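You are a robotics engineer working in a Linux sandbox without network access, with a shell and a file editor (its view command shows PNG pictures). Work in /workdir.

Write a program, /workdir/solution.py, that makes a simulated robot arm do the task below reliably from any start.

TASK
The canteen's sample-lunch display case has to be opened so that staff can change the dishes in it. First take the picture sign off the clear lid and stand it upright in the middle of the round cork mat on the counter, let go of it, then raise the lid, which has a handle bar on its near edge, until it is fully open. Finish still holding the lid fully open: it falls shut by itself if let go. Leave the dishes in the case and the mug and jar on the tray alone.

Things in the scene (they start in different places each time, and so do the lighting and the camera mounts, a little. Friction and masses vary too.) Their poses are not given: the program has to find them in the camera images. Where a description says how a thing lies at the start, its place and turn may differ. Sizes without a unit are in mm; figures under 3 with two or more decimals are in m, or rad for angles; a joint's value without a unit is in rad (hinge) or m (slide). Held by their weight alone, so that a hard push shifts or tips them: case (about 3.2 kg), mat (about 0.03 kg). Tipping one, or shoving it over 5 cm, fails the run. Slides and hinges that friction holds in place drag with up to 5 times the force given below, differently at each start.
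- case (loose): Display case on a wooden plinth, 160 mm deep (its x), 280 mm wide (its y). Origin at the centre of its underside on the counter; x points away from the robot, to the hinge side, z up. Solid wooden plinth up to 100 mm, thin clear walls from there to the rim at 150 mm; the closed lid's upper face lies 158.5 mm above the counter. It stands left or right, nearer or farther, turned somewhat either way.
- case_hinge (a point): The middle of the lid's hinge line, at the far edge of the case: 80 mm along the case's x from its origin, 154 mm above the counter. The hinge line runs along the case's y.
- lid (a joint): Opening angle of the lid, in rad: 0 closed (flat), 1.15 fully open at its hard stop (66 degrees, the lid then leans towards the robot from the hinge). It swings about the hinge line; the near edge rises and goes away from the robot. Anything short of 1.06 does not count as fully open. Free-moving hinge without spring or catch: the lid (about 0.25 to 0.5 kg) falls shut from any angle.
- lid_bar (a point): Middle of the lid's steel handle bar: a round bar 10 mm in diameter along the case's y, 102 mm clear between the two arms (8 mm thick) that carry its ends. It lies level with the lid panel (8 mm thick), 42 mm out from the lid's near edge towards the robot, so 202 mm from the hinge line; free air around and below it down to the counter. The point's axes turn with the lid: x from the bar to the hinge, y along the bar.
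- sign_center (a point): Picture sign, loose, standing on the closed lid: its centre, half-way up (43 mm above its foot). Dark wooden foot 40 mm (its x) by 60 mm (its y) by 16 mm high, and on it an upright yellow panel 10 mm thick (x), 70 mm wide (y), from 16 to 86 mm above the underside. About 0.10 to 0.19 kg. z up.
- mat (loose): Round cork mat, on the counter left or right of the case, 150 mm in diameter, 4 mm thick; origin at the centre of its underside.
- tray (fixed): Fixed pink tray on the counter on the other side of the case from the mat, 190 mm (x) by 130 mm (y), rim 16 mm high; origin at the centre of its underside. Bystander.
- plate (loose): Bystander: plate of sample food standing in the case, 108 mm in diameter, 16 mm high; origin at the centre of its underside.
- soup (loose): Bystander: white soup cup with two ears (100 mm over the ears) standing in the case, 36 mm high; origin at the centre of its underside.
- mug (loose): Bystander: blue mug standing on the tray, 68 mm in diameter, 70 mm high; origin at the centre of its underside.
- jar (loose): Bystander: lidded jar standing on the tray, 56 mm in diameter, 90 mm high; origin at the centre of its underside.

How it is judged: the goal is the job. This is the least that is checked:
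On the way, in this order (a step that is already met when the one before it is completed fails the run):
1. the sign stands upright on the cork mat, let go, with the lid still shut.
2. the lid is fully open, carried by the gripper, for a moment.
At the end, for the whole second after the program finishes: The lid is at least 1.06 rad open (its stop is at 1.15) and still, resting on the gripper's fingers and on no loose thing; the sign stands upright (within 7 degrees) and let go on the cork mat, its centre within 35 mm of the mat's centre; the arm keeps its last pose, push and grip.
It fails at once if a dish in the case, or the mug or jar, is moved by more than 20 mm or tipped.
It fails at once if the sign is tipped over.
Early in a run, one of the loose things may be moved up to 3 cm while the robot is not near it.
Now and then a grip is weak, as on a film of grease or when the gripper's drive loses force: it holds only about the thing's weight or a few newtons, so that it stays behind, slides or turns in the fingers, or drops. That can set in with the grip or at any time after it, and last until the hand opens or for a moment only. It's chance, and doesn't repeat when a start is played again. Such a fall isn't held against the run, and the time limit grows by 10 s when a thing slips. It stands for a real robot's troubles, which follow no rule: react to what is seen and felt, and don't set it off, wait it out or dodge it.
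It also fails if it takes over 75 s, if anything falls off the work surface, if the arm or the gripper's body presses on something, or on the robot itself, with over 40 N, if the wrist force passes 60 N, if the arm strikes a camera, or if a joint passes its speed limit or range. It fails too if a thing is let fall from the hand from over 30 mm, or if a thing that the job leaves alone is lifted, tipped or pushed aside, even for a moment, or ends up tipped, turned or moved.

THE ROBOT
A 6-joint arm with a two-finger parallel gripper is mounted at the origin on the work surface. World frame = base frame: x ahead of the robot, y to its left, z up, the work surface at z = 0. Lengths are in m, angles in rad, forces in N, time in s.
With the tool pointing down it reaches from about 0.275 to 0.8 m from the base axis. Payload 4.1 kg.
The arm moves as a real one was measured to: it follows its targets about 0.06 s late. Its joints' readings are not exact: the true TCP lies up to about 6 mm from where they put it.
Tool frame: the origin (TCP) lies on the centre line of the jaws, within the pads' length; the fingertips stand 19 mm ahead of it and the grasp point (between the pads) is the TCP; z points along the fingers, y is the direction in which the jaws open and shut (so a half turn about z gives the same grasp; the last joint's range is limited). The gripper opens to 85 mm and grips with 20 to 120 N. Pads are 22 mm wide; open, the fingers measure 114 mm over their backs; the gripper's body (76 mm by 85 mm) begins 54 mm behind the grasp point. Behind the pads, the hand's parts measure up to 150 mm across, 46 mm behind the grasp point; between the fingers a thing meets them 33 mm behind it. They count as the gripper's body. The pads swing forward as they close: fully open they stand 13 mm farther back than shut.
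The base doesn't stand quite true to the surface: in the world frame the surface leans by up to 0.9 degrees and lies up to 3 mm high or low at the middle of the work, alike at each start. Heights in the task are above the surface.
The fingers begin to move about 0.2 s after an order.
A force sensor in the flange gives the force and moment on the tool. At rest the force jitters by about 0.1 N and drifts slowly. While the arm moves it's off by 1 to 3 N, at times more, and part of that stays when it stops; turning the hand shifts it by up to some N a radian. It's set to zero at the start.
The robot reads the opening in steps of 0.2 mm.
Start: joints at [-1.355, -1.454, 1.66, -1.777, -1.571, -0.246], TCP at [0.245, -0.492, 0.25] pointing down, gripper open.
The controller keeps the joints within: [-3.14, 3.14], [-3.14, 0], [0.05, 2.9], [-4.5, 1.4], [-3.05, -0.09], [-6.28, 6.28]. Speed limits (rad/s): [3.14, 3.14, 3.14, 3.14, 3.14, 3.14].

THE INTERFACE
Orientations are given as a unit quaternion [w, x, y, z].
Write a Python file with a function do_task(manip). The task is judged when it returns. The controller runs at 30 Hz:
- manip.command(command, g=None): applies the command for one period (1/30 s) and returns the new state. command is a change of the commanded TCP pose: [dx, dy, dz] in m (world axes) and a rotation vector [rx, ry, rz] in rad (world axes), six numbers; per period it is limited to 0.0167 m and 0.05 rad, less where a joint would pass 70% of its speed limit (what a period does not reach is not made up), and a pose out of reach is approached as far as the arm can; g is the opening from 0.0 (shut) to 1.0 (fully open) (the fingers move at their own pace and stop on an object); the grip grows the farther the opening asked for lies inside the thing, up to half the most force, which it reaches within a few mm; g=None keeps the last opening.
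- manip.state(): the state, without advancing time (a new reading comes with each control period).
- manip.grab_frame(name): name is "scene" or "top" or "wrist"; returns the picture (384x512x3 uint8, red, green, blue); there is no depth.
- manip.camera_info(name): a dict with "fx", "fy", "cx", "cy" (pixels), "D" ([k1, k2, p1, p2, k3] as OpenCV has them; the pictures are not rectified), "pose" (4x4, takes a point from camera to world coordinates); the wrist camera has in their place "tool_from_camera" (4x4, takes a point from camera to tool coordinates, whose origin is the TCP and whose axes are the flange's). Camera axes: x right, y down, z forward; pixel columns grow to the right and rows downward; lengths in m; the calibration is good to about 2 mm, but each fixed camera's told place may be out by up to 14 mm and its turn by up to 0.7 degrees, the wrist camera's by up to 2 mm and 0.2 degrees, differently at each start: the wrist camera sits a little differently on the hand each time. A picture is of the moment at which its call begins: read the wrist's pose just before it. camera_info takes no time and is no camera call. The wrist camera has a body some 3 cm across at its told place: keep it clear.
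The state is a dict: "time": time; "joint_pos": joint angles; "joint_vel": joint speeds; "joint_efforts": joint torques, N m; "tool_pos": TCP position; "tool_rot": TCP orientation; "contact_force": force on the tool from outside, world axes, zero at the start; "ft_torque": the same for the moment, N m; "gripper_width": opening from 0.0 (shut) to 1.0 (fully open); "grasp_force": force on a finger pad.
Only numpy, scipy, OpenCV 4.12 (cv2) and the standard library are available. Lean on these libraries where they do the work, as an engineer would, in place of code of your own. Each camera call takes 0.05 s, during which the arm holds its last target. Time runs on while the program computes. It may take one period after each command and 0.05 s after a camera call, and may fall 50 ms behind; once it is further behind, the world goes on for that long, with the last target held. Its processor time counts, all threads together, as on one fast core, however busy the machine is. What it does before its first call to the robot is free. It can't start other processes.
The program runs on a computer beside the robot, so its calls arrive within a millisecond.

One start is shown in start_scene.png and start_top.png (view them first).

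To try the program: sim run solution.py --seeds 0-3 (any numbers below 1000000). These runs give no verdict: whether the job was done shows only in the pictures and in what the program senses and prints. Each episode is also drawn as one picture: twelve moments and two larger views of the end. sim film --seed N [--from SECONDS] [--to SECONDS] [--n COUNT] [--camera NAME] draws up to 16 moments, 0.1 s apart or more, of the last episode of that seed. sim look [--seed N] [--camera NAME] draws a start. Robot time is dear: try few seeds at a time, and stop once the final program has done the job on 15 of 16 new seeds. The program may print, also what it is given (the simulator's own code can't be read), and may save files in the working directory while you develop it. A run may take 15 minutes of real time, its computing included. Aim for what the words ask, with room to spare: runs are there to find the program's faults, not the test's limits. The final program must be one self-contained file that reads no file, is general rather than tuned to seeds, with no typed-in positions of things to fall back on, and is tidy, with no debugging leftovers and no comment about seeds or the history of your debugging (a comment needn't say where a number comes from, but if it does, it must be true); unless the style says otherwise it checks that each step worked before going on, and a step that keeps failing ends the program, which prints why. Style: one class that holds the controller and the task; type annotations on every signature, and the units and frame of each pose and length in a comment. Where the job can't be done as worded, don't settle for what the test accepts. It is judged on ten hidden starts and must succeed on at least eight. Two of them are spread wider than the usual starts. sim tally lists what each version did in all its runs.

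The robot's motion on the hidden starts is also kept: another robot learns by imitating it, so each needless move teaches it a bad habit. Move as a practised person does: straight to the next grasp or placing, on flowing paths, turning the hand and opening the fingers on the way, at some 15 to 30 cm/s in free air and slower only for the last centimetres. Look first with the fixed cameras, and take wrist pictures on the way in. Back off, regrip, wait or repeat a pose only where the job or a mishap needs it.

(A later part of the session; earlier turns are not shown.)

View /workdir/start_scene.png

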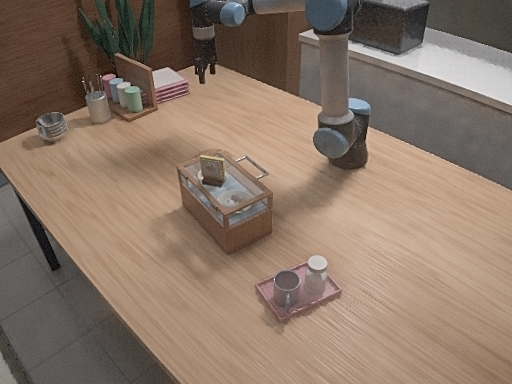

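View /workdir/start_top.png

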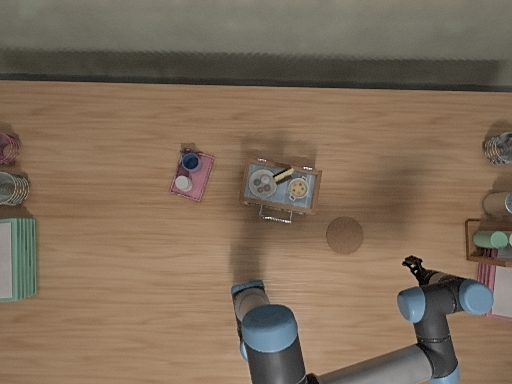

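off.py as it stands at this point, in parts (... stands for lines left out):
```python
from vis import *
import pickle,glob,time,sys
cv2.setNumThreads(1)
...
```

```bash
cd /workdir; python3 show.py 15 4.1 4.2; cat > src.py <<'E'
"""Opens the canteen's display case: the sign goes from the lid to the cork mat, then the lid is raised and held.

The top camera gives rough poses. Wrist pictures taken on the way in refine them, by fitting the things'
known outlines to the picture's edges. The mat and the lid's stop are found by touch.

Lengths are in m, angles in rad, forces in N, times in s. A pose is a 4x4 matrix that takes points from a
thing's own frame to the frame named with it. "World" is the robot's base frame.
"""
from __future__ import annotations

import functools
import itertools
import math
from typing import Any, Callable, Optional, Sequence

import cv2
import numpy as np
from scipy.ndimage import gaussian_filter1d, maximum_filter1d
from scipy.spatial.transform import Rotation

Array = np.ndarray
Shot = dict[str, Any]  # a picture with its calibration, see DisplayCaseTask._shoot
Box = tuple[Array, Array]  # lowest and highest corner, m, in the frame of the thing it belongs to
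Solid = tuple[Array, Sequence[Box]]  # a thing's world pose and its boxes
Fit = tuple[Array, float, int]  # world pose, share of the visible outline samples on an edge, their number
Step = Callable[[], Any]  # a step of the task; it returns the next one

# The things, m, each in its own frame (origin at the centre of its underside, z up).
LID_TOP = 0.1585
LID_HALF = np.array([0.080, 0.140])
WINDOW_HALF = LID_HALF - 0.016  # the clear pane inside the lid's wooden frame
HINGE = np.array([0.080, 0.0, 0.154])
BAR_REACH = 0.202  # hinge line to bar
BAR_RADIUS = 0.005
LID_STOP = 1.15  # rad
CASE_BOXES = [(np.array([-0.080, -0.140, 0.0]), np.array([0.080, 0.140, LID_TOP]))]
HANDLE_BOX = (np.array([-0.127, -0.059, 0.149]), np.array([-0.080, 0.059, 0.159]))
SIGN_TOP = 0.086
PANEL_HALF = np.array([0.005, 0.035])
PANEL_CENTRE = np.array([0.0, 0.0, 0.051])
FOOT_CENTRE = np.array([0.0, 0.0, 0.008])
SIGN_BOXES = [(np.array([-0.020, -0.030, 0.0]), np.array([0.020, 0.030, 0.016])),
              (np.array([-0.005, -0.035, 0.016]), np.array([0.005, 0.035, SIGN_TOP]))]
MAT_TOP = 0.004
MAT_RADIUS = 0.075

# The robot and how it is driven.
PERIOD = 1 / 30  # s
FULL_GAP = 0.085  # m between the open fingers
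WRIST_LENGTH = 0.26  # m from the TCP back to the wrist's centre
TRAVEL_SPEED = 0.28  # m/s
CREEP_SPEED = 0.013  # m/s, when feeling for a contact
ACCELERATION = 0.7  # m/s^2
TURN_SPEED = 1.2  # rad/s
JOINT_SPEED = 1.9  # rad/s, kept below the speed at which the controller shortens commands
BUMP = 15.0  # N, a sudden force that ends a move
TRIES = 4  # a step that fails this often ends the program

# The grips, m.
GRIP_HEIGHT = SIGN_TOP - 0.025  # TCP above the sign's underside
PANEL_GAP, PANEL_PINCH = 0.048, 0.009  # finger gap asked for on the way to the panel, and on it
BAR_GAP, BAR_PINCH = 0.032, 0.0083  # the same for the bar

STRESS_HUE = np.float32(3.0 * np.eye(3) - 2.0 / 3.0)  # weighs hue over brightness, so that shadows count for little


# ---------------------------------------------------------------- geometry

def pose_of(position: Sequence[float], rotvec: Sequence[float] = (0.0, 0.0, 0.0)) -> Array:
    """Pose from a position (m) and a rotation vector (rad), both in the parent frame."""
    pose = np.eye(4)
    pose[:3, :3] = Rotation.from_rotvec(np.array(rotvec, float)).as_matrix()
    pose[:3, 3] = position
    return pose


def hand_down(position: Sequence[float], heading: float) -> Array:
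    """Pose of the tool pointing down at `position` (m), its x axis at `heading` (rad), both in the parent frame."""
    return pose_of(position, (0, 0, heading)) @ pose_of((0, 0, 0), (math.pi, 0, 0))


def apply(pose: Array, points: Any) -> Array:
    """Points (m) of the pose's own frame, in its parent frame."""
    return np.asarray(points) @ pose[:3, :3].T + pose[:3, 3]


def yaw_of(pose: Array) -> float:
    """Heading (rad) of the pose's x axis about its parent frame's z."""
    return math.atan2(pose[1, 0], pose[0, 0])


def wrapped(angle: float) -> float:
    """The same angle (rad) within -pi to pi."""
    return math.remainder(angle, 2 * math.pi)


def difference(new: Array, old: Array) -> Array:
    """Shift (m) and rotation vector (rad), in the parent frame's axes, that take one pose to another."""
    return np.r_[new[:3, 3] - old[:3, 3], Rotation.from_matrix(new[:3, :3] @ old[:3, :3].T).as_rotvec()]


def moved(pose: Array, shift: Any = (0.0, 0.0, 0.0), turn: Any = (0.0, 0.0, 0.0)) -> Array:
    """A pose after a shift (m) and a turn about its own origin (rotation vector, rad), in the parent frame's axes."""
    result = pose_of(pose[:3, 3] + shift, turn)
    result[:3, :3] = result[:3, :3] @ pose[:3, :3]
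    return result


def corners_of(box: Box) -> Array:
    """The eight corners (m) of a box, in the box's frame."""
    return np.array(list(itertools.product(*zip(*box))))


# ---------------------------------------------------------------- shapes
# An outline has one row per sample: point (m), unit tangent, and the signed radius (m) by which
# the flank of a round rod lies off the point; all in the thing's own frame.

def line(start: Any, end: Any, spacing: float, radius: float = 0.0) -> Array:
    """Outline of a straight edge, or of one flank of a rod, with samples at most about `spacing` (m) apart."""
    span = np.subtract(end, start)
    count = max(round(np.linalg.norm(span) / spacing), 6)
    points = start + np.outer((np.arange(count) + 0.5) / count, span)
    return np.c_[points, np.tile(span / np.linalg.norm(span), (count, 1)), np.full(count, radius)]


def case_outline() -> Array:
    """Outer and inner edge of the shut lid's frame, and the flanks of the bar and its arms."""
    parts, bar_x, bar_z = [], HINGE[0] - BAR_REACH, HINGE[2]
    for side in (-1, 1):
        for half_x, half_y in (LID_HALF, WINDOW_HALF):
            parts.append(line((side * half_x, -half_y, LID_TOP), (side * half_x, half_y, LID_TOP), 0.010))
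            parts.append(line((-half_x, side * half_y, LID_TOP), (half_x, side * half_y, LID_TOP), 0.010))
        parts.append(line((bar_x, -0.050, bar_z), (bar_x, 0.050, bar_z), 0.004, side * BAR_RADIUS))
        for arm_y in (-0.055, 0.055):
            parts.append(line((bar_x + 0.008, arm_y, bar_z), (-0.084, arm_y, bar_z), 0.006, side * 0.004))
    return np.vstack(parts)


def sign_outline() -> Array:
    """The edges of the sign's foot and panel."""
    return np.vstack([line(start, end, 0.004) for box in SIGN_BOXES
                      for start, end in itertools.combinations(corners_of(box), 2) if np.sum(start != end) == 1])


def mat_outline() -> Array:
    """The upper rim of the mat."""
    angle = np.linspace(0.0, 2 * math.pi, 150, endpoint=False)
    cos, sin, zero = np.cos(angle), np.sin(angle), np.zeros_like(angle)
    return np.c_[MAT_RADIUS * cos, MAT_RADIUS * sin, zero + MAT_TOP, -sin, cos, zero, zero]


CASE_OUTLINE, SIGN_OUTLINE, MAT_OUTLINE = case_outline(), sign_outline(), mat_outline()


def set_on(sign: Array, place: Any) -> Array:
    """A world pose of the sign, shifted so that its lowest point is level with, and its panel over, `place` (m)."""
    lowest = min(apply(sign, corners_of(box))[:, 2].min() for box in SIGN_BOXES)
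    return moved(sign, place - np.r_[apply(sign, PANEL_CENTRE)[:2], lowest])


def hand_boxes(gap: float) -> list[Box]:
    """What the hand may hide from the wrist camera at a finger gap (m): palm, fingers and links, in the tool frame."""
    boxes = [(np.array([-0.016, -0.045, -0.100]), np.array([0.016, 0.045, -0.052]))]
    for side in (-1, 1):
        for half_x, inner, outer, front in ((0.014, gap / 2 - 0.002, gap / 2 + 0.018, 0.021),
                                            (0.020, gap / 2 + 0.003, 0.080, -0.020)):
            low_y, high_y = sorted((side * inner, side * outer))
            boxes.append((np.array([-half_x, low_y, -0.100]), np.array([half_x, high_y, front])))
    return boxes


def hand_balls(gap: float) -> Array:
    """Balls round the fingers, links, body, camera and wrist at a finger gap (m): centre and radius, m, tool frame."""
    pairs = [(0, side * y, z, radius) for side in (-1, 1)
             for y, z, radius in ((gap / 2 + 0.007, -0.004, 0.017), (gap / 4 + 0.030, -0.046, 0.031))]
    return np.array([*pairs, (0, 0, -0.09, 0.051), (0.074, 0, -0.124, 0.030), (0, 0, -0.17, 0.058),
                     (0, 0, -WRIST_LENGTH, 0.15)])


# ---------------------------------------------------------------- vision

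def unhidden(eye: Array, points: Array, solids: Sequence[Solid]) -> Array:
    """Which world points (m, one per row) have no solid between them and the `eye` (world, m)."""
    free = np.ones(len(points), bool)
    for pose, boxes in solids:
        origin = (eye - pose[:3, 3]) @ pose[:3, :3]
        rays = pose[:3, :3].T @ (points - eye).T + 1e-9
        for low, high in boxes:  # shrunk a little, so that a box does not hide its own near edges
            first, second = (low + 2e-4 - origin)[:, None] / rays, (high - 2e-4 - origin)[:, None] / rays
            enter, leave = np.minimum(first, second).max(0), np.maximum(first, second).min(0)
            free &= (enter > leave) | (enter > 1.0) | (leave < 0.0)
    return free


def visible(shot: Shot, points: Array, pixels: Array, solids: Sequence[Solid]) -> Array:
    """Which world points (m), falling on `pixels`, are in the picture and hidden by neither the hand nor a solid."""
    eye, (rows, columns) = shot["pose"][:3, 3], shot["rgb"].shape[:2]
    seen = np.all((pixels > 3) & (pixels < (columns - 4, rows - 4)), axis=-1)
    seen &= (points - eye) @ shot["pose"][:3, 2] > 0.6 * np.linalg.norm(points - eye, axis=-1)
    seen[seen] = unhidden(eye, points[seen], [*shot["solids"], *solids])
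    return seen


def plan_view(shot: Shot, centre: Array, half: Sequence[float], cell: float,
              solids: Sequence[Solid] = ()) -> tuple[Array, Array, Array]:
    """The picture laid on the level plane through `centre` (world, m), `half` (m) to either side in x and y.

    Returns the colours, the world point of each cell (`cell` m apart; columns along x) and which are visible.
    """
    eye, count = shot["pose"][:3, 3], (np.asarray(half) / cell).astype(int)
    world_from_cell = np.c_[cell * np.eye(3, 2), centre - np.r_[count * cell, 0.0]]
    columns, rows = np.meshgrid(np.arange(2 * count[0] + 1.0), np.arange(2 * count[1] + 1.0))
    points = np.dstack([columns, rows, np.ones_like(rows)]) @ world_from_cell.T
    ray_from_cell = shot["pose"][:3, :3].T @ (world_from_cell - np.outer(eye, (0, 0, 1)))
    pixels, _ = cv2.initUndistortRectifyMap(shot["K"], shot["D"], np.linalg.inv(ray_from_cell), np.eye(3),
                                            rows.shape[::-1], cv2.CV_32FC2)
    smooth = cv2.GaussianBlur(shot["rgb"], (0, 0), 0.35 * cell * shot["K"][0, 0] / np.linalg.norm(centre - eye))
    colours = cv2.remap(smooth, pixels, None, cv2.INTER_LINEAR, borderMode=cv2.BORDER_REPLICATE)
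    return colours.astype(np.float32), points, visible(shot, points, pixels, solids)


def yellowness(colours: Array) -> Array:
    """High for the sign's panel, low for wood and cork."""
    red, green, blue = cv2.split(colours)
    return np.minimum(red, green) - blue - 1.5 * abs(red - green)


def correlate(image: Array, kernel: Array) -> Array:
    """The kernel's response at each cell of a plan view."""
    return cv2.filter2D(image, -1, kernel, borderType=cv2.BORDER_CONSTANT)


def match_patch(feature: Array, cell: float, yaws: Sequence[float], half: Array, rim: float) -> Array:
    """For each yaw (rad) and cell (m wide), how far a rectangle (`half`, m) stands out from the `rim` (m) round it."""
    count = int(np.linalg.norm(half + rim) / cell) + 1
    x, y = np.meshgrid(*2 * [np.arange(-count, count + 1) * cell])
    scores = []
    for yaw in yaws:
        cos, sin = math.cos(yaw), math.sin(yaw)
        outside = np.maximum(abs(x * cos + y * sin) - half[0], abs(y * cos - x * sin) - half[1])
        patch = np.clip(0.5 - outside / cell, 0, 1)
        ring = np.clip(0.5 - (outside - rim) / cell, 0, 1) - patch
        scores.append(correlate(feature, patch / patch.sum() - ring / ring.sum()))
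    return np.array(scores)


def match_outline(colours: Array, seen: Array, cell: float, yaws: Sequence[float],
                  outline: Array) -> tuple[Array, Array]:
    """For each yaw (rad) and cell (m wide), how well a flat outline runs along a plan view's edges, -1 to 1.

    Also returns how cluttered each cell is, 0 to 1.
    """
    smooth = cv2.GaussianBlur(np.log(colours + 10.0) @ STRESS_HUE, (0, 0), 0.8)
    dx, dy = cv2.Sobel(smooth, -1, 1, 0), cv2.Sobel(smooth, -1, 0, 1)
    xx, yy, xy = (np.einsum("ijk,ijk->ij", a, b) for a, b in ((dx, dx), (dy, dy), (dx, dy)))
    energy = xx + yy
    usual = float(np.median(energy[seen])) + 1e-6 if seen.any() else 1.0
    field = [part * seen / (energy + 2 * usual) for part in (xx - yy, 2 * xy)]  # edge direction, as a doubled angle
    count = int(np.linalg.norm(outline[:, :2], axis=1).max() / cell) + 3
    scores = np.zeros((len(yaws), *seen.shape))
    for score, yaw in zip(scores, yaws):
        turn = pose_of((0, 0, 0), (0, 0, yaw))
        tangent = apply(turn, outline[:, 3:6])
        normal = np.c_[-tangent[:, 1], tangent[:, 0]]
        cells = np.rint((apply(turn, outline[:, :3])[:, :2] + normal * outline[:, 6:]) / cell).astype(int) + count
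        doubled = 2 * np.arctan2(normal[:, 1], normal[:, 0])
        for part, weight in zip(field, (np.cos(doubled), np.sin(doubled))):
            kernel = np.zeros((2 * count + 1, 2 * count + 1), np.float32)
            np.add.at(kernel, (cells[:, 1], cells[:, 0]), weight / len(outline))
            score += correlate(part, cv2.GaussianBlur(kernel, (0, 0), 0.6))
    return scores, seen * energy / (energy + 30 * usual)


def best_match(scores: Array, points: Array, yaws: Sequence[float], height: float) -> tuple[Array, float]:
    """World pose and score of the best yaw and cell; the matched plane lies `height` (m) above the thing's origin."""
    turn, row, column = np.unravel_index(np.argmax(scores), scores.shape)
    return pose_of(points[row, column] - (0, 0, height), (0, 0, yaws[turn])), float(scores[turn, row, column])


def find_case_window(shot: Shot, centre: Array, half: Sequence[float]) -> tuple[Array, float]:
    """World pose of the case from its bluish window, searched `half` (m) about `centre` (world, m); and a score."""
    cell, yaws = 0.006, np.radians(np.arange(-72, 73, 4))
    colours, points, _ = plan_view(shot, centre + (0, 0, LID_TOP), half, cell)
    cool = (colours[..., 2] - colours[..., 0]) / (colours[..., 2] + colours[..., 0] + 10)
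    feature = np.clip((cool - np.median(cool)) / 0.2, 0, 1)
    return best_match(match_patch(feature, cell, yaws, WINDOW_HALF, 0.018), points, yaws, LID_TOP)


def find_case_frame(shot: Shot, guess: Array, reach: float, solids: Sequence[Solid]) -> tuple[Array, float]:
    """World pose of the case from its lid's edges, within `reach` (m) of a guessed world pose; and a score."""
    cell, yaws = 0.004, yaw_of(guess) + np.radians(np.arange(-12, 13, 3))
    centre = apply(guess, (0, 0, LID_TOP))
    colours, points, seen = plan_view(shot, centre, (0.15 + reach, 0.15 + reach), cell, solids)
    scores, _ = match_outline(colours, seen, cell, yaws, CASE_OUTLINE)
    return best_match(scores * (np.linalg.norm(points - centre, axis=-1) < reach), points, yaws, LID_TOP)


def find_sign(shot: Shot, centre: Array, reach: float, yaws: Sequence[float]) -> tuple[Array, float]:
    """World pose of the upright sign from its yellow top, within `reach` (m) of `centre` (world, m); and a score."""
    cell = 0.0025
    colours, points, seen = plan_view(shot, centre + (0, 0, SIGN_TOP), (reach + 0.03, reach + 0.03), cell)
    yellow = np.clip(yellowness(colours), 0, None) * seen
    return best_match(match_patch(yellow, cell, yaws, PANEL_HALF, 0.009), points, yaws, SIGN_TOP)


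def find_mat(shot: Shot, centre: Array, half: Sequence[float], solids: Sequence[Solid]) -> tuple[Array, float]:
    """World pose of the mat, a plain disc, searched `half` (m) about `centre` (world, m); and a score."""
    cell = 0.003
    colours, points, seen = plan_view(shot, centre + (0, 0, MAT_TOP), np.add(half, MAT_RADIUS), cell, solids)
    rim, clutter = match_outline(colours, seen, cell, [0.0], MAT_OUTLINE)
    size = 2 * int(0.88 * MAT_RADIUS / cell) + 1
    disc = cv2.getStructuringElement(cv2.MORPH_ELLIPSE, (size, size))
    inside = np.all(abs(points - centre)[..., :2] < half, axis=-1)
    return best_match((rim - correlate(clutter, disc / disc.sum())) * inside, points, [0.0], MAT_TOP)


def nearest_edges(image: Array, pixels: Array, tangent: Array, normal: Array, width: float) -> tuple[Array, Array]:
    """For each pixel, the offset (pixels) along its normal to a strong edge some `width` near; and a trust, 0 to 1."""
    offsets = np.arange(-2 * width - 2, 2 * width + 2.1, 0.5)
    probes = pixels[:, None] + normal[:, None] * offsets[:, None]
    profile = sum(cv2.remap(image, np.float32(probes + step * tangent[:, None]), None, cv2.INTER_LINEAR,
                            borderMode=cv2.BORDER_REPLICATE) for step in (-2, 0, 2))
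    profile = (profile / (profile.mean(axis=1, keepdims=True) + 30.0)) @ STRESS_HUE
    strength = np.linalg.norm(gaussian_filter1d(profile, 1.6, axis=1, order=1), axis=2)
    peaks = strength * (strength >= maximum_filter1d(strength, 5, axis=1))
    chosen = np.argmax(peaks * np.exp(-0.5 * (offsets / width) ** 2), axis=1)
    peak = strength[np.arange(len(chosen)), chosen]
    return offsets[chosen], peak ** 2 / (peak ** 2 + 0.025 ** 2)


def fit_outline(shot: Shot, guess: Array, spread: Sequence[float], outline: Array, own_boxes: Sequence[Box],
                solids: Sequence[Solid], pivot: Sequence[float] = (0.0, 0.0, 0.0)) -> Fit:
    """Refines a guessed world pose until the outline lies on the picture's edges.

    `spread` is the guess's uncertainty along and about its own axes (m, rad), at its own point `pivot` (m).
    """
    pose, camera, image = guess, shot["pose"], shot["rgb"].astype(np.float32)
    at_pivot = np.kron(np.eye(2), guess[:3, :3].T)
    at_pivot[:3, 3:] = np.cross(pivot, np.eye(3)) @ guess[:3, :3].T
    prior = at_pivot.T / np.square(spread) @ at_pivot
    for window in (0.003, 0.0015, 0.0008):  # m at the thing: how far each round looks for an edge
        world = apply(pose, outline[:, :3])
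        local = apply(np.linalg.inv(camera), world)
        pixels, jacobian = cv2.projectPoints(local, np.zeros(3), np.zeros(3), shot["K"], shot["D"])
        keep = visible(shot, world, pixels[:, 0], [(pose, own_boxes), *solids])
        if keep.sum() < 20:
            return guess, 0.0, 0
        by_point = jacobian[:, 3:6].reshape(-1, 2, 3)[keep] @ camera[:3, :3].T  # pixels per m of world shift
        tangent = np.einsum("nij,nj->ni", by_point, outline[keep, 3:6] @ pose[:3, :3].T)
        tangent /= np.linalg.norm(tangent, axis=1, keepdims=True)
        normal = np.c_[-tangent[:, 1], tangent[:, 0]]
        slope = np.einsum("ni,nij->nj", normal, by_point)
        flanks = pixels[keep, 0] + normal * outline[keep, 6:] * np.linalg.norm(slope, axis=1, keepdims=True)
        width = max(window * shot["K"][0, 0] / np.median(local[keep, 2]), 1.5)
        found, trust = nearest_edges(image, flanks, tangent, normal, width)

        design = np.c_[slope, np.cross(world[keep] - pose[:3, 3], slope)]
        drift, change = difference(pose, guess), np.zeros(6)
        for scale in np.geomspace(width, max(0.25 * width, 0.8), 4):  # least squares that shuts out stray edges
            weighted = design.T * (0.25 * trust / (1 + ((found - design @ change) / scale) ** 2) ** 2)
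            change = np.linalg.solve(weighted @ design + prior, weighted @ found - prior @ drift)
        pose = moved(pose, change[:3], change[3:])
    return pose, float(np.mean((abs(found - design @ change) < 1.25) & (trust > 0.3))), len(found)


def best_fit(shot: Shot, guesses: Sequence[Array], spread: Sequence[float], outline: Array, own_boxes: Sequence[Box],
             solids: Sequence[Solid], pivot: Sequence[float] = (0.0, 0.0, 0.0)) -> Fit:
    """The best fit_outline from several guessed world poses, as close parallel edges can mislead a single one."""
    return max((fit_outline(shot, guess, spread, outline, own_boxes, solids, pivot) for guess in guesses),
               key=lambda fit: fit[1] * min(fit[2], 60))


def find_stray_sign(shot: Shot, floors: Sequence[Array], solids: Sequence[Solid]) -> tuple[Array, float]:
    """World pose of the sign, standing or fallen, on the level of and near one of `floors` (world points, m).

    At the yellowest place, every way of resting and every heading is tried for a yellow rim and a dark foot;
    the likeliest are fitted to the edges. Also returns a score.
    """
    colours = cv2.GaussianBlur(cv2.undistort(shot["rgb"], shot["K"], shot["D"]), (0, 0), 1.5).astype(np.float32)
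    yellow, brightness = yellowness(colours), colours.max(axis=2)
    evidence = np.clip(np.dstack([(0.75 - brightness / np.median(brightness)) / 0.2,
                                  (yellow - max(np.median(yellow), 0.0) - 3.0) / 15.0]), 0, 1)
    edge = SIGN_OUTLINE[::4, :3]
    on_panel = np.all((edge > SIGN_BOXES[1][0] - 1e-6) & (edge < SIGN_BOXES[1][1] + 1e-6), axis=1)
    marks = edge + 0.002 * np.sign(np.where(on_panel[:, None], PANEL_CENTRE, FOOT_CENTRE) - edge)
    shifts = 0.006 * np.array(list(itertools.product(range(-6, 7), range(-6, 7), [0])))
    rests = ((0, 0, 0), (0, math.pi / 2 + math.atan2(0.015, 0.070), 0), (math.pi / 2, 0, 0))  # upright, face, side
    eye, to_pixels = shot["pose"][:3, 3], shot["K"] @ shot["pose"][:3, :3].T
    candidates = []
    for floor, rest in itertools.product(floors, rests):
        resting = set_on(pose_of((0, 0, 0), rest), np.zeros(3))
        view, points, seen = plan_view(shot, floor + apply(resting, PANEL_CENTRE), (0.25, 0.25), 0.005, solids)
        yellow = yellowness(view)
        mass = cv2.GaussianBlur(np.clip(yellow - max(np.median(yellow), 0.0) - 8.0, 0, None) * seen, (0, 0), 5.0)
        place = np.r_[points.reshape(-1, 3)[np.argmax(mass), :2], floor[2]]
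        for yaw in np.radians(np.arange(0, 360, 10)):
            pose = pose_of(place, (0, 0, yaw)) @ resting
            shown = unhidden(eye, apply(pose, edge), [(pose, SIGN_BOXES)])
            rays = (apply(pose, marks[shown]) - eye) @ to_pixels.T + (shifts @ to_pixels.T)[:, None]
            values = cv2.remap(evidence, np.float32(rays[..., :2] / rays[..., 2:]), None, cv2.INTER_LINEAR)
            score = values[:, ~on_panel[shown], 0].mean(axis=1) * values[:, on_panel[shown], 1].mean(axis=1)
            candidates.append((score.max(), moved(pose, shifts[np.argmax(score)])))
    results = []
    for score, guess in sorted(candidates, key=lambda candidate: -candidate[0])[:16]:
        upward = abs(guess[2, :3])
        spread = np.r_[0.006 - 0.004 * upward, 0.02 + 0.1 * upward]
        pose, share, count = fit_outline(shot, guess, spread, SIGN_OUTLINE, SIGN_BOXES, solids, PANEL_CENTRE)
        results.append((pose, share if count > 80 and score > 0.1 else 0.0))
        DBG('cand', score, share, count, pose)
    return max(results, key=lambda result: result[1])


# ---------------------------------------------------------------- paths

def rounded_path(corners: Sequence[Array], cuts: Sequence[float]) -> Array:
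    """Points about 1 mm apart along a polyline (world, m) whose inner corners are cut `cuts` (m) back."""
    pieces, blend = [corners[0][None]], np.linspace(0, 1, 40)[:, None]
    for corner, following, cut in zip(corners[1:], corners[2:], cuts):
        entry, leave = (leg * min(1.0, cut / (np.linalg.norm(leg) + 1e-9))
                        for leg in (pieces[-1][-1] - corner, following - corner))
        pieces.append(corner + (1 - blend) ** 2 * entry + blend ** 2 * leave)
    points = np.vstack([*pieces, corners[-1]])
    along = np.r_[0.0, np.cumsum(np.linalg.norm(np.diff(points, axis=0), axis=1))]
    stations = np.linspace(0.0, along[-1], max(int(along[-1] / 0.001), 20))
    return np.column_stack([np.interp(stations, along, axis) for axis in points.T])


def timed_stations(limit: Array, spacing: float) -> Array:
    """The (fractional) station reached in each period, given the stations' speed limits (m/s) and spacing (m)."""
    gain = 2 * ACCELERATION * spacing * np.arange(len(limit))
    squared = np.r_[0.0, limit[1:-1] ** 2, 0.0]
    squared = np.minimum.accumulate(squared - gain) + gain
    squared = np.minimum.accumulate((squared + gain)[::-1])[::-1] - gain
    speed = np.sqrt(np.maximum(squared, 0.0))
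    times = np.r_[0.0, np.cumsum(2 * spacing / (speed[1:] + speed[:-1]))]
    stations = np.interp(np.arange(-3 * PERIOD, times[-1] + 5 * PERIOD, PERIOD), times, np.arange(len(limit)))
    return np.convolve(stations, np.full(5, 0.2), "valid")


def timed_course(points: Array, turn: Array, straight: tuple[float, float], feel: float) -> tuple[Array, Array]:
    """Spreads a turn (rotation vector, rad, world axes) over a path of even stations (world, m) and times it.

    `straight` and `feel` are as for DisplayCaseTask._glide. Returns a row per station (shift from the
    start, m; turn so far, rad; length left, m) and the station reached in each period.
    """
    angle = np.linalg.norm(turn)
    length = max(np.linalg.norm(np.diff(points, axis=0), axis=1).sum(), 0.02 * angle, 1e-4)
    along, spacing = np.linspace(0.0, length, len(points), retstep=True)
    before, after = np.minimum(straight, 0.4 * length)
    share = np.clip((along - before) / (length - before - after), 0.0, 1.0)
    turned = share * share * (3 - 2 * share)
    bend = gaussian_filter1d(np.linalg.norm(np.gradient(np.gradient(points, axis=0), axis=0), axis=1), 3)
    approach = (CREEP_SPEED if feel else 0.05) + 3.0 * np.maximum(length - along - feel, 0.0)
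    limit = np.minimum.reduce([np.minimum(TRAVEL_SPEED, approach),
                               spacing * np.sqrt(ACCELERATION / (bend + 1e-12)),
                               spacing * TURN_SPEED / (np.gradient(turned) * angle + 1e-12)])
    return np.c_[points - points[0], np.outer(turned, turn), length - along], timed_stations(limit, spacing)


# ---------------------------------------------------------------- controller and task

class DisplayCaseTask:
    """Controller and task. Each step of the task checks its result and returns the step that follows."""

    def __init__(self, manip: Any) -> None:
        self.manip = manip
        self.state: dict[str, Any] = manip.state()
        self.target = self._tool()  # commanded TCP pose, world
        self.gap = FULL_GAP  # commanded finger gap, m
        self.steady_force = np.zeros(3)  # running mean of the wrist force, N, world axes
        self.camera_offset = np.zeros(3)  # correction to the wrist camera's told place, m, tool frame
        self.jobs: list[Callable[[], None]] = []  # picture work still to do, one piece a period
        self.case = np.eye(4)  # world pose
        self.mat = np.eye(4)  # world pose
        self.sign = np.eye(4)  # world pose while it is not in the hand
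        self.held: Optional[Array] = None  # the sign's pose in the tool frame while it is in the hand
        self.held_bias = np.eye(4)  # the gripped sign's apparent pose in its own frame
        self.confirmed: set[str] = set()  # what the wrist camera has measured
        self.side = 1.0  # at the bar, the wrist camera is towards the case's +y (1) or -y (-1)
        self.lean = 0.0  # rad, how far the hand leans from upright towards the robot at the bar
        self.setbacks: dict[str, int] = {}

    # ------------------------------------------------------------ feeling and moving

    def _tool(self) -> Array:
        """Measured TCP pose, world."""
        turn = Rotation.from_quat(self.state["tool_rot"], scalar_first=True)
        return pose_of(self.state["tool_pos"], turn.as_rotvec())

    def _width(self) -> float:
        """Measured finger gap, m."""
        return self.state["gripper_width"] * FULL_GAP

    def _jolt(self) -> Array:
        """The wrist force less its running mean, which takes out the sensor's drift; N, world axes."""
        return self.state["contact_force"] - self.steady_force

    def _empty(self) -> bool:
        """Whether the fingers have closed on nothing."""
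        return self.state["grasp_force"] < 0.2 and self._width() < self.gap + 0.0004

    def _step(self, pose: Array) -> None:
        """Commands a world pose for one period, and does one piece of pending picture work."""
        change = difference(pose, self.target)
        change /= max(1.0, np.linalg.norm(change[:3]) / 0.0165, np.linalg.norm(change[3:]) / 0.049)
        self.steady_force += 0.15 * self._jolt()
        self.state = self.manip.command(change, self.gap / FULL_GAP)
        self.target = moved(self.target, change[:3], change[3:])
        if self.jobs:
            self.jobs.pop(0)()

    def _hold(self, seconds: float, done: Callable[[], bool] = lambda: False) -> bool:
        """Stands still until `done`, for at most `seconds`; tells whether it was done."""
        for period in range(round(seconds / PERIOD)):
            if done():
                return True
            self._step(self.target)
            if period == 4 and np.linalg.norm(self.state["tool_pos"] - self.target[:3, 3]) > 0.002:
                self.target = self._tool()  # the controller has shortened some command
        return done()

    def _set_gap(self, gap: float) -> None:
        """Orders a finger gap (m) from the next period on."""
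        self.gap = gap

    def _open(self, gap: float) -> None:
        """Opens the fingers to `gap` (m) and waits until they are nearly there."""
        self.gap = gap
        if not self._hold(1.5, lambda: self._width() > gap - 0.009):
            raise RuntimeError("the fingers do not open")

    def _pinch(self, gap: float) -> bool:
        """Closes the fingers to `gap` (m); tells whether they hold something firmly."""
        self.gap = gap
        return self._hold(0.9, lambda: self.state["grasp_force"] > 12.0)

    def _glide(self, goal: Callable[[], Array], vias: Sequence[tuple[Array, float]] = (),
               straight: tuple[float, float] = (0.0, 0.0), events: Sequence[tuple[float, Callable[[], None]]] = (),
               trouble: Callable[[float], bool] = lambda left: False, feel: float = 0.0) -> str:
        """Moves in one sweep to `goal`, a world pose of the tool that pictures on the way may revise.

        vias: world points (m) to pass, each with how far (m) its corner is cut back.
        straight: lengths (m) at the start and the end over which the hand does not turn.
        events: actions, each due when so much of the path (m) is left or, if negative, is done.
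        trouble: given the length left (m), tells whether to brake to a halt.
        feel: length (m) at the end that is crept, expecting to touch down.
        Returns "arrived", "halted", "touched" or "bumped".
        """
        start, end = self.target, goal()
        points = rounded_path([start[:3, 3], *(via for via, _ in vias), end[:3, 3]], [cut for _, cut in vias])
        course, stations = timed_course(points, difference(end, start)[3:], straight, feel)
        due = sorted(((mark if mark >= 0 else max(course[0, 6] + mark, 0.0), act) for mark, act in events),
                     key=lambda event: -event[0])
        clock, pace, halting = 0.0, 1.0, False
        rough, smooth = np.zeros(6), np.zeros(6)  # the goal's revision (m, rad; world axes), filtered once and twice
        while True:
            clock += pace
            station = np.interp(clock, np.arange(len(stations)), stations)
            index = min(int(station), len(course) - 2)
            row = course[index] + (station - index) * (course[index + 1] - course[index])
            left, revision = row[6], smooth.copy() if halting else difference(goal(), end)
            rough += 0.3 * (revision - rough)
            smooth += 0.3 * (rough - smooth)
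            self._step(moved(moved(start, row[:3], row[3:6]), smooth[:3], smooth[3:]))

            jolt = self._jolt()
            touched = feel > 0 and left < 0.05 and jolt[2] > (2.0 if left < feel + 0.005 else 6.0)
            if touched or np.linalg.norm(jolt) > BUMP:
                self._step(moved(self._tool(), 0.0002 * jolt / np.linalg.norm(jolt)))
                return "touched" if touched else "bumped"

            # Slow down while a revision is large for the way that is left, and where a joint has to hurry.
            halting = halting or trouble(left)
            owed = np.linalg.norm((revision - smooth) * (1, 1, 1, 0.05, 0.05, 0.05))
            wanted = min(1.0, ((0.002 + 0.2 * left) / (owed + 1e-9)) ** 2, max(self.state["joint_pos"][2] / 0.7, 0.2),
                         pace * JOINT_SPEED / (np.abs(self.state["joint_vel"]).max() + 1e-9))
            pace += 0.4 * ((0.0 if halting else max(wanted, 0.05)) - pace)
            if halting:
                if pace < 0.1:
                    return "halted"
            elif due and not self.jobs and left <= due[0][0] + 1e-6:
                due.pop(0)[1]()
            elif clock >= len(stations) - 1 and owed < 0.0005 and not self.jobs:
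                return "arrived"

    def _case_distance(self, points: Array) -> Array:
        """Distance (m) of world points (m) from the shut case with its handle."""
        local = apply(np.linalg.inv(self.case), points)
        return np.min([np.linalg.norm(local - np.clip(local, low, high), axis=-1)
                       for low, high in (*CASE_BOXES, HANDLE_BOX)], axis=0)

    def _clear(self, tool: Array, gap: float) -> bool:
        """Whether a world pose of the tool, with a finger gap (m), is within easy reach and clear of the case."""
        balls, wrist = hand_balls(gap), np.linalg.norm(apply(tool, (0, 0, -WRIST_LENGTH))[:2])
        return 0.29 < wrist < 0.8 and bool(np.all(self._case_distance(apply(tool, balls[:, :3])) > balls[:, 3]))

    def _on_lid(self, point: Array, margin: float) -> bool:
        """Whether a world point (m) is above the shut lid, at least `margin` (m) inside its edges."""
        local = apply(np.linalg.inv(self.case), point)
        return local[2] > LID_TOP / 2 and bool(np.all(abs(local[:2]) < LID_HALF - margin))

    # ------------------------------------------------------------ looking

    def _shoot(self, name: str) -> Shot:
        """A picture with its intrinsics, the world poses of camera and tool, and the hand's boxes if in view."""
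        info = self.manip.camera_info(name)
        self.state = self.manip.state()
        tool, wrist = self._tool(), name == "wrist"
        return {"K": np.array([[info["fx"], 0, info["cx"]], [0, info["fy"], info["cy"]], [0, 0, 1]]),
                "D": np.asarray(info["D"], float),
                "pose": tool @ pose_of(self.camera_offset) @ info["tool_from_camera"] if wrist else info["pose"],
                "tool": tool,
                "solids": [(tool, hand_boxes(self._width()))] if wrist else [],
                "rgb": self.manip.grab_frame(name)}

    def _look(self, *readers: Callable[[Shot], None]) -> None:
        """Takes a wrist picture; the first reader gets it now, the others in the coming periods."""
        shot = self._shoot("wrist")
        readers[0](shot)
        self.jobs += [functools.partial(reader, shot) for reader in readers[1:]]

    def _sign_solid(self, shot: Shot) -> Solid:
        """The sign as something that hides other things in a picture."""
        return (self.sign if self.held is None else shot["tool"] @ self.held), SIGN_BOXES

    def _read_case(self, shot: Shot) -> None:
        """Measures the shut case: a wide search from above the first time, then only small corrections."""
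        solids = [self._sign_solid(shot)]
        if "case" in self.confirmed:
            offsets = 0.004 * np.array([(0, 0, 0), (1, 0, 0), (-1, 0, 0), (0, 1, 0), (0, -1, 0)])
            guesses, spread = [self.case @ pose_of(offset) for offset in offsets], (0.003,) * 5 + (0.004,)
        else:
            guess, score = find_case_frame(shot, self.case, 0.07, solids)
            DBG('case acquire', score)
            if score < 0.25:
                return
            guesses, spread = [guess], (0.005, 0.005, 0.005, 0.008, 0.008, 0.05)
        pose, share, count = best_fit(shot, guesses, spread, CASE_OUTLINE, CASE_BOXES, solids)
        DBG('case', share, count, pose)
        if share > 0.6 and count > 80:
            self.case = pose
            self.confirmed |= {"case", "bar"}

    def _read_sign(self, shot: Shot) -> None:
        """Measures the upright sign near where it is believed to stand."""
        place = self.sign[:3, 3].copy()
        if place[2] > LID_TOP / 2:
            place[2] = apply(self.case, (0, 0, LID_TOP))[2]
        guess, score = find_sign(shot, place, 0.06, yaw_of(self.sign) + np.radians(np.arange(-20, 21, 5)))
        guesses = [guess @ pose_of((0, along, 0)) for along in (0.0, -0.007, 0.007, -0.014, 0.014)]
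        spread = (0.005, 0.005, 0.001, 0.005, 0.005, 0.1)
        pose, share, count = best_fit(shot, guesses, spread, SIGN_OUTLINE, SIGN_BOXES, [])
        DBG('sign', score, share, count, pose)
        if score > 8 and share > 0.55 and count > 80:
            self.sign = pose
            self.confirmed.add("sign")

    def _read_mat(self, shot: Shot) -> None:
        """Measures the mat near where it is believed to lie."""
        solids = [self._sign_solid(shot), (self.case, CASE_BOXES)]
        guess, score = find_mat(shot, self.mat[:3, 3], (0.06, 0.06), solids)
        spread = (0.005, 0.005, 0.003, 0.004, 0.004, 0.001)
        pose, share, count = fit_outline(shot, guess, spread, MAT_OUTLINE, [], solids)
        DBG('mat', score, share, count, pose)
        if score > 0.15 and share > 0.35 and count > 50:
            self.mat = pose

    def _fit_held(self, shot: Shot, slides: Sequence[float], turns: Sequence[float],
                  spread: Sequence[float] = (0.0008, 0.0002, 0.006, 0.04, 0.002, 0.002)) -> tuple[Array, float]:
        """The sign's apparent pose in the tool frame, tried slid (m) and turned (rad) in the pads; and a score."""
        guesses = [shot["tool"] @ pose_of((0, 0, slide), (0, turn, 0)) @ self.held @ self.held_bias
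                   for slide in slides for turn in turns]
        pose, share, _ = best_fit(shot, guesses, spread, SIGN_OUTLINE, SIGN_BOXES, [], np.linalg.inv(self.held)[:3, 3])
        DBG('held', len(guesses), share, np.linalg.inv(shot["tool"]) @ pose)
        return np.linalg.inv(shot["tool"]) @ pose, share

    def _read_grip(self, shot: Shot) -> None:
        """Notes how the sign looks when just gripped. The pads centre it, so any offset across is the camera's."""
        self.held_bias = np.eye(4)
        seen, share = self._fit_held(shot, (0.0, -0.003, 0.003), (0.0,), (0.0015, 0.003, 0.001, 0.002, 0.002, 0.002))
        if share > 0.6:
            self.camera_offset[1] -= seen[1, 3]
            seen[1, 3] = 0.0
            self.held_bias = np.linalg.inv(self.held) @ seen

    def _read_held(self, shot: Shot) -> None:
        """Measures whether the sign has slid or turned between the pads."""
        seen, share = self._fit_held(shot, (0.0, 0.005, 0.010), (0.0,))
        if share < 0.65:
            seen, share = self._fit_held(shot, (0.0, 0.008, 0.016, 0.024, 0.032), (-0.12, 0.0, 0.12))
        held = seen @ np.linalg.inv(self.held_bias)
        change = abs(difference(held, self.held))
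        if share > 0.6 and (change[2] > 0.004 or change[4] > 0.045):
            self.held = held
            DBG('HELD CHANGED', held)

    # ------------------------------------------------------------ the task

    def run(self) -> None:
        """Does the job, or prints why it could not."""
        step: Optional[Step] = self._survey
        try:
            while step is not None:
                DBG('STEP', step.__name__)
                step = step()
        except RuntimeError as error:
            print(f"Giving up: {error}.")

    def _retry(self, reason: str, step: Step) -> Step:
        """Reports a setback and returns the step that mends it, unless it keeps happening."""
        self.setbacks[reason] = self.setbacks.get(reason, 0) + 1
        if self.setbacks[reason] >= TRIES:
            raise RuntimeError(f"{reason} ({TRIES} times)")
        print(f"At {self.state['time']:.1f} s {reason}.")
        self.jobs.clear()
        return step

    def _survey(self) -> Step:
        """Finds the case, the sign and the mat roughly, from the top camera."""
        shot = self._shoot("top")
        ahead = np.array([0.53, 0.0, 0.0])  # world, m: the middle of the arm's reach, about which all is searched
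        self.case, case_score = find_case_window(shot, ahead, (0.35, 0.48))
        lid_centre = apply(self.case, (0, 0, LID_TOP))
        self.sign, sign_score = find_sign(shot, lid_centre, 0.14, np.radians(np.arange(0, 180, 7.5)))
        self.mat, mat_score = find_mat(shot, ahead, (0.33, 0.58), [(self.case, CASE_BOXES)])
        DBG('survey', case_score, sign_score, mat_score, self.case, self.sign, self.mat)
        if case_score < 0.3 or sign_score < 3.0 or mat_score < 0.2:
            return self._retry("the top camera does not show the case, the sign and the mat", self._survey)
        return self._reach_sign

    def _panel_grip(self, flip: float) -> Array:
        """World pose of the tool astride the upright sign's panel, one (1) or the other (-1) way round."""
        return hand_down(apply(self.sign, (0, 0, GRIP_HEIGHT)), yaw_of(self.sign) + flip * math.pi / 2)

    def _turning(self, choice: tuple[float, float]) -> float:
        """How far (rad) the hand turns for a way round at the panel and at the bar; more if the camera is cramped."""
        at_sign, at_bar = yaw_of(self._panel_grip(choice[0])), yaw_of(self.case) + choice[1] * math.pi / 2
        camera = apply(hand_down(self.mat[:3, 3] + (0, 0, GRIP_HEIGHT), at_bar), (0.074, 0, -0.124))
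        cramped = self._case_distance(camera) < 0.055
        return abs(wrapped(at_sign - yaw_of(self.target))) + abs(wrapped(at_bar - at_sign)) + math.pi * cramped

    def _reach_sign(self) -> Step:
        """Brings the open fingers down astride the panel, measuring sign and case on the way."""
        flip, self.side = min(itertools.product((-1.0, 1.0), repeat=2), key=self._turning)
        goal = functools.partial(self._panel_grip, flip)
        grip = goal()[:3, 3]
        hover = np.interp(np.linalg.norm(grip[:2]), (0.75, 0.80), (0.115, 0.085))  # m, lower at full stretch
        above = np.r_[grip[:2], max(grip[2] + hover, LID_TOP + 0.06)]
        look = functools.partial(self._look, self._read_case, self._read_sign)
        close = (0.006, functools.partial(self._set_gap, PANEL_PINCH))
        self.gap = PANEL_GAP
        self.confirmed.discard("sign")
        outcome = self._glide(goal, [(above, hover - 0.05)], (0.0, 0.10),
                              [(0.19, look), (0.13, look), (0.088, look), close],
                              lambda left: left < 0.075 and not self.jobs and not self.confirmed >= {"case", "sign"})
        if outcome == "halted":  # the pictures on the move did not do: take a still one
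            self._hold(0.1)
            look()
            self._hold(PERIOD)
            if self.confirmed >= {"case", "sign"}:
                outcome = self._glide(goal, [(goal()[:3, 3] + (0, 0, 0.05), 0.01)], (0.0, 0.05), [close])
        if outcome != "arrived":
            return self._retry("the sign is not where it was seen", self._search_sign)
        self.held = np.linalg.inv(hand_down((0, 0, GRIP_HEIGHT), flip * math.pi / 2))
        return self._grip_sign

    def _grip_sign(self) -> Step:
        """Closes the fingers on the panel."""
        if self._pinch(PANEL_PINCH):
            self._hold(PERIOD)
            self._look(self._read_grip)
            return self._carry_sign
        if self._empty():
            return self._retry("the fingers missed the sign", self._search_sign)
        self._open(0.025)
        return self._retry("the grip on the sign is weak", self._grip_sign)

    def _carry_vias(self, end: Array) -> list[tuple[Array, float]]:
        """Corners (world, m) and their cuts (m) for carrying the sign to a world pose, over the case if need be."""
        start = self.target[:3, 3]
        sign = apply(self.target @ self.held, SIGN_OUTLINE[::8, :3])
        track = np.linspace(start, end[:3, 3], 20) * (1, 1, 0) + (0, 0, LID_TOP)
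        floor = apply(self.case, (0, 0, LID_TOP))[2] if self._case_distance(track).min() < 0.09 else sign[:, 2].min()
        high = max(start[2] + floor + 0.045 - sign[:, 2].min(), end[2, 3] + 0.04)
        return [(np.r_[start[:2], high], 0.025), (np.r_[end[:2, 3], high], 0.10)]

    def _carry_sign(self) -> Step:
        """Lifts the sign, watching that it comes along, and stands it in the middle of the mat."""
        start, depth = self.target, self.held[2, 3]
        heading = yaw_of(self.case) + self.side * math.pi / 2 + yaw_of(start @ self.held) - yaw_of(start)

        def goal() -> Array:
            return pose_of(self.mat[:3, 3] + (0, 0, MAT_TOP - 0.006), (0, 0, heading)) @ np.linalg.inv(self.held)

        def trouble(left: float) -> bool:
            here = self.target[:3, 3]
            supported = np.linalg.norm(here[:2] - start[:2, 3]) < 0.008 or self._on_lid(here, 0.05)
            weak = self.held[2, 3] - depth > 0.004 or self.state["grasp_force"] < 6.0
            return self._empty() or (weak and supported)

        vias = self._carry_vias(goal())
        check = functools.partial(self._look, self._read_held)
        look = functools.partial(self._look, self._read_held, self._read_mat)
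        outcome = self._glide(goal, vias, (vias[0][0][2] - start[2, 3] - 0.025, 0.08),
                              [(-0.012, check), (0.21, look), (0.12, look), (0.055, look)], trouble, feel=0.009)
        DBG('carry', outcome, self.target, self._tool())
        if self._empty():
            return self._retry("the sign fell from the fingers", self._search_sign)
        if outcome == "halted":
            return self._retry("the sign slips in the fingers", self._regrip_sign)
        if outcome == "bumped":
            return self._retry("the sign struck something on the way", self._carry_sign)
        self._open(BAR_GAP)
        self.sign, self.held = self._tool() @ self.held, None
        self.confirmed.discard("sign")
        return self._reach_bar

    def _regrip_sign(self) -> Step:
        """Sets the slipping sign straight down on the level it was lifted from, and takes a fresh grip."""
        self._look(self._read_held)
        sign = self.target @ self.held
        self.sign = pose_of(np.r_[sign[:2, 3], self.sign[2, 3]], (0, 0, yaw_of(sign)))
        self._glide(lambda: moved(self.sign, (0, 0, -0.003)) @ np.linalg.inv(self.held),
                    trouble=lambda left: self._empty(), feel=0.008)
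        if self._empty():
            return self._retry("the sign fell from the fingers", self._search_sign)
        self._open(0.03)
        flip = math.copysign(1.0, wrapped(yaw_of(self.target) - yaw_of(self.sign)))
        if self._glide(lambda: self._panel_grip(flip)) != "arrived":
            return self._retry("the sign is not where it was set down", self._search_sign)
        self.held = np.linalg.inv(self._panel_grip(flip)) @ self.sign
        return self._grip_sign

    def _sign_offset(self) -> float:
        """Level distance (m) of the sign from the mat's centre."""
        return float(np.linalg.norm(self.sign[:2, 3] - self.mat[:2, 3]))

    def _sign_placed(self) -> bool:
        """Whether the sign was seen standing in the middle of the mat."""
        return "sign" in self.confirmed and self.sign[2, 2] > 0.99 and self._sign_offset() < 0.02

    def _search_sign(self) -> Step:
        """Rises to look for the sign wherever it has got to, and decides what has to be done with it."""
        if self.held is not None:
            self.sign, self.held = self._tool() @ self.held, None
        self._open(max(self.gap, BAR_GAP))
        view = hand_down(np.r_[self.sign[:2, 3], 0.31], math.atan2(self.target[1, 1], self.target[0, 1]) + math.pi / 2)
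        if np.linalg.norm(view[:3, 3] - self.target[:3, 3]) < 0.01:  # already tried from here: look from another side
            self._glide(lambda: moved(view, turn=(0, 0, math.copysign(2.3, self.state["joint_pos"][5]))))
        else:
            back = apply(self.target, (0, 0, -0.06))
            vias = [(back, 0.02), (np.r_[back[:2], 0.28], 0.06)] if back[2] < 0.25 else []
            self._glide(lambda: view, vias, (0.06, 0.0), [(-0.06, functools.partial(self._set_gap, FULL_GAP))])
        self._hold(0.1)
        shot = self._shoot("wrist")
        self._read_case(shot)
        floors = [np.r_[view[:2, 3], self.mat[2, 3] + MAT_TOP / 2]]
        if self._on_lid(view[:3, 3], -0.15):
            floors.append(np.r_[view[:2, 3], apply(self.case, (0, 0, LID_TOP))[2]])
        pose, score = find_stray_sign(shot, floors, [(self.case, CASE_BOXES)])
        DBG('stray', score, pose)
        if score < 0.5:
            return self._retry("the sign cannot be seen", self._search_sign)
        self.sign = pose
        self.confirmed.add("sign")
        self._read_mat(shot)
        if self._sign_placed():
            return self._reach_bar
        if pose[2, 2] > 0.98 and all(self._clear(self._panel_grip(flip), PANEL_GAP) for flip in (-1.0, 1.0)):
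            return self._reach_sign
        return self._retry("the sign has fallen over or stands against the case", self._rescue_sign)

    def _plan_rescue(self) -> tuple[Array, Array, float]:
        """World poses of the tool for taking up and setting down a stray sign, and the width gripped (m).

        A fallen sign is taken with the hand leaning one way and stood on the mat with it leaning the other way.
        Where the case is in the way of that, it is first moved to the mat as it lies.
        """
        axis = np.cross((0, 0, 1), self.sign[:3, 2])
        tipped = math.atan2(np.linalg.norm(axis), self.sign[2, 2])
        fall = tipped * axis / (np.linalg.norm(axis) + 1e-9)  # rotation vector, rad, world axes
        point = apply(self.sign, (0, 0, 0.036 if tipped > 0.5 else GRIP_HEIGHT - 0.005)) + (0, 0, 0.005)
        plans = []
        for across, flip in itertools.product((0, 1), (-1, 1)):
            jaws, width = flip * self.sign[:3, across], 2 * PANEL_HALF[across]
            if abs(jaws[2]) > 0.35:
                continue
            upright = hand_down(point, math.atan2(jaws[1], jaws[0]) + math.pi / 2)
            leaning = moved(upright, turn=fall / 2)
            for yaw, stand in itertools.product(np.radians(np.arange(-160, 180, 20)), (True, False)):
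                turned = moved(moved(self.sign, turn=-fall * stand), turn=(0, 0, yaw))
                carry = set_on(turned, self.mat[:3, 3] + (0, 0, MAT_TOP - 0.006)) @ np.linalg.inv(self.sign)
                take = leaning if stand else upright
                if all(self._clear(tool, min(width + 0.038, FULL_GAP)) for tool in (take, carry @ take, carry @ leaning)):
                    turning = np.linalg.norm(difference(take, self.target)[3:]) + 0.5 * abs(yaw)
                    plans.append((turning + 10 * (not stand), take, carry @ take, width))
        if not plans:
            raise RuntimeError("the sign lies where the hand cannot take it")
        return min(plans, key=lambda plan: plan[0])[1:]

    def _rescue_sign(self) -> Step:
        """Brings a sign that has fallen over, or stands close against the case, to the mat."""
        take, put, width = self._plan_rescue()
        DBG('rescue', take, put, width)
        self.gap = gap = min(width + 0.038, FULL_GAP)
        before = apply(take, (0, 0, -0.06))
        above = np.r_[before[:2], max(before[2] + 0.03, LID_TOP + 0.06)]
        outcome = self._glide(lambda: take, [(above, 0.04), (before, 0.02)], (0.0, 0.15), feel=0.002)
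        if outcome == "bumped" or not self._pinch(width - 0.003):
            self._open(gap)
            return self._retry("the stray sign could not be gripped", self._search_sign)
        self.held = np.linalg.inv(take) @ self.sign
        high = max(self._carry_vias(put)[0][0][2], take[2, 3] + 0.06) + 0.03  # m, with room for the sign to swing round
        vias = [(np.r_[take[:2, 3], high], 0.03), (np.r_[put[:2, 3], high], 0.03)]
        outcome = self._glide(lambda: put, vias, (high - take[2, 3] - 0.04, high - put[2, 3] - 0.04),
                              trouble=lambda left: self._empty(), feel=0.014)
        DBG('rescue put', outcome, self.target)
        if outcome == "bumped" and self.target[2, 3] > put[2, 3] + 0.03:
            raise RuntimeError("the hand struck something while carrying the stray sign")
        self._open(min(width + 0.024, FULL_GAP))
        self._hold(0.2)
        return self._search_sign

    def _bar_grip(self, angle: float) -> Array:
        """World pose of the tool on the bar at a lid angle (rad), leaning so that one finger is under the bar.

        The bar lies a little behind the TCP at first, as it rolls towards the fingertips while the lid turns.
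        """
        bar = HINGE + BAR_REACH * np.array([-math.cos(angle), 0.0, math.sin(angle)])
        return (self.case @ pose_of(bar, (0, -self.lean, 0))
                @ hand_down((0, 0, BAR_RADIUS * angle - 0.004), self.side * math.pi / 2))

    def _reach_bar(self) -> Step:
        """Rises off the sign, checks it, and swings round to the bar, measuring the case on the way."""
        for lean in np.radians(np.arange(35, 9, -1)):  # as far as leaves the wrist well away from the arm's base
            self.lean = lean
            if np.linalg.norm(apply(self._bar_grip(0.0), (0, 0, -WRIST_LENGTH - 0.04))[:2]) > 0.27:
                break
        DBG('lean', self.lean, self.side, self.camera_offset * 1000)
        before = apply(self._bar_grip(0.0), (0, 0, -0.075))
        look = functools.partial(self._look, self._read_case)
        vias = [(before, 0.045)]
        events = [(0.135, look), (0.088, look), (0.045, look), (0.004, functools.partial(self._set_gap, BAR_PINCH))]
        sign_checked = self._sign_placed()

        def check_sign() -> None:
            nonlocal sign_checked
            self._look(self._read_sign, self._read_mat)
            sign_checked = True

        def trouble(left: float) -> bool:
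            return (sign_checked and not self._sign_placed()) or (left < 0.075 and "bar" not in self.confirmed)

        if not sign_checked:
            vias.insert(0, (np.r_[self.target[:2, 3], before[2] + 0.01], 0.09))
            events.append((-0.06, check_sign))
        self.gap = BAR_GAP
        self.confirmed.discard("bar")
        outcome = self._glide(lambda: self._bar_grip(0.0), vias, (0.06, 0.06), events, trouble)
        if not self._sign_placed():
            return self._retry("the sign is not seen standing in the middle of the mat", self._search_sign)
        if outcome != "arrived":
            return self._retry("the bar is not where it was seen", self._search_case)
        return self._raise_lid

    def _search_case(self) -> Step:
        """Backs off the bar and measures the case afresh from above."""
        self._open(BAR_GAP)
        view = hand_down(apply(self.case, (-0.04, 0, 0.32)), yaw_of(self.case) + self.side * math.pi / 2)
        self._glide(lambda: view, [(self.target[:3, 3] + (view[:3, 3] - self.target[:3, 3]) @ -self.target[:3, 2]
                                    * -self.target[:3, 2] * 0.6, 0.04)], (0.04, 0.0))
        self._hold(0.1)
        self.confirmed.discard("case")
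        self._look(self._read_case)
        if "case" not in self.confirmed:
            return self._retry("the case cannot be seen", self._search_case)
        return self._reach_bar

    def _swing(self, start: float, end: float, free_force: Array, give: Array) -> tuple[str, float]:
        """Takes the gripped bar along its arc between two lid angles (rad), creeping over the last of it.

        The hand gives way to forces across the arc: `free_force` (N, world axes) is the sensor's reading without
        a load and `give` (m, world axes) the shift so far, which is updated.
        Returns "arrived", "stop", "slipping" or "lost", and the angle reached.
        """
        rising = end > start
        along, spacing = np.linspace(0.0, max(abs(end - start) * BAR_REACH, 1e-3), 400, retstep=True)
        limit = np.minimum(CREEP_SPEED + 3.5 * np.maximum(along[-1] - along - (0.012 if rising else 0.0), 0.0), 0.18)
        for angle in start + (end - start) * timed_stations(limit, spacing) / (len(along) - 1):
            tangent = self.case[:3, :3] @ (math.sin(angle), 0.0, math.cos(angle))
            force = self.state["contact_force"] - free_force
            give += 2e-5 * (force - tangent * (force @ tangent))
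            if angle < LID_STOP - 0.03:
                load, width = self.steady_force @ tangent, self._width()
            self._step(moved(self._bar_grip(angle), give))
            DBG('lid', angle, force @ self.case[:3, :3] @ pose_of((0,0,0),(0,angle,0))[:3,:3], self._jolt() @ tangent, give * 1000, self._width() * 1000, self.state["grasp_force"])
            if self._empty():
                return "lost", angle
            if rising and angle >= LID_STOP - 0.03:  # at the stop the force grows, or weak fingers are pushed open
                if self.state["contact_force"] @ tangent < load - 2.5 or self._width() > width + 0.001:
                    return "stop", angle
            elif rising and (self._width() > 0.015 or force @ tangent < -BUMP):
                return "slipping", angle
        return "arrived", end

    def _raise_lid(self) -> Optional[Step]:
        """Grips the bar and swings the lid up until its stop is felt."""
        free_force, give = self.steady_force.copy(), np.zeros(3)
        if not self._pinch(BAR_PINCH):
            if self._empty():
                return self._retry("the fingers missed the bar", self._search_case)
            self._open(0.025)
            return self._retry("the grip on the bar is weak", self._raise_lid)
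        outcome, angle = self._swing(0.0, LID_STOP + 0.04, free_force, give)
        DBG('stop', outcome, angle)
        if outcome == "stop":  # ease off, so as not to lean on the case
            self._step(moved(self._tool(), -0.0007 * self.case[:3, :3] @ (math.sin(angle), 0.0, math.cos(angle))))
            self._hold(0.2)
            DBG('end', (self.state["contact_force"] - free_force) @ self.case[:3, :3] @ pose_of((0,0,0),(0,angle,0))[:3,:3], self._width()*1000, self.state["grasp_force"])
            if not self._empty():
                print(f"Done: the sign stands {1000 * self._sign_offset():.0f} mm from the mat's centre, "
                      f"and the lid is held at its stop, felt at {angle:.2f} rad.")
                return None
        elif outcome != "lost":
            outcome, _ = self._swing(angle, 0.0, free_force, give)
            if outcome == "arrived":
                self._open(0.025)
                self._glide(lambda: self._bar_grip(0.0))
                return self._retry("the lid did not come up to its stop and was lowered again", self._raise_lid)
        self._open(BAR_GAP)
        return self._retry("the bar slipped from the fingers", self._reach_bar)


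def do_task(manip: Any) -> None:
    """Entry point."""
    cv2.setNumThreads(1)
    DisplayCaseTask(manip).run()
E
python3 - <<'E'
s=open('src.py').read()
a=s.index("        self._glide(lambda: view, [(self.target[:3, 3] + (view"); b=s.index("        self._hold(0.1)\n        self.confirmed.discard(\"case\")")
s=s[:a]+'''        back = apply(self.target, (0, 0, -0.07))
        self._glide(lambda: view, [(back, 0.04)] if back[2] < view[2, 3] else [], (0.04, 0.0))
'''+s[b:]
open('src.py','w').write(s)
E
sed -i 's/cat vis.py ctl.py dev.py/cat src.py dev.py/' go.sh; sed -i 's/from vis import \*/from src import */' off.py
./go.sh 16-19; python3 summ.py 16 17 18 19; python3 show.py 16 4.3 4.4
```

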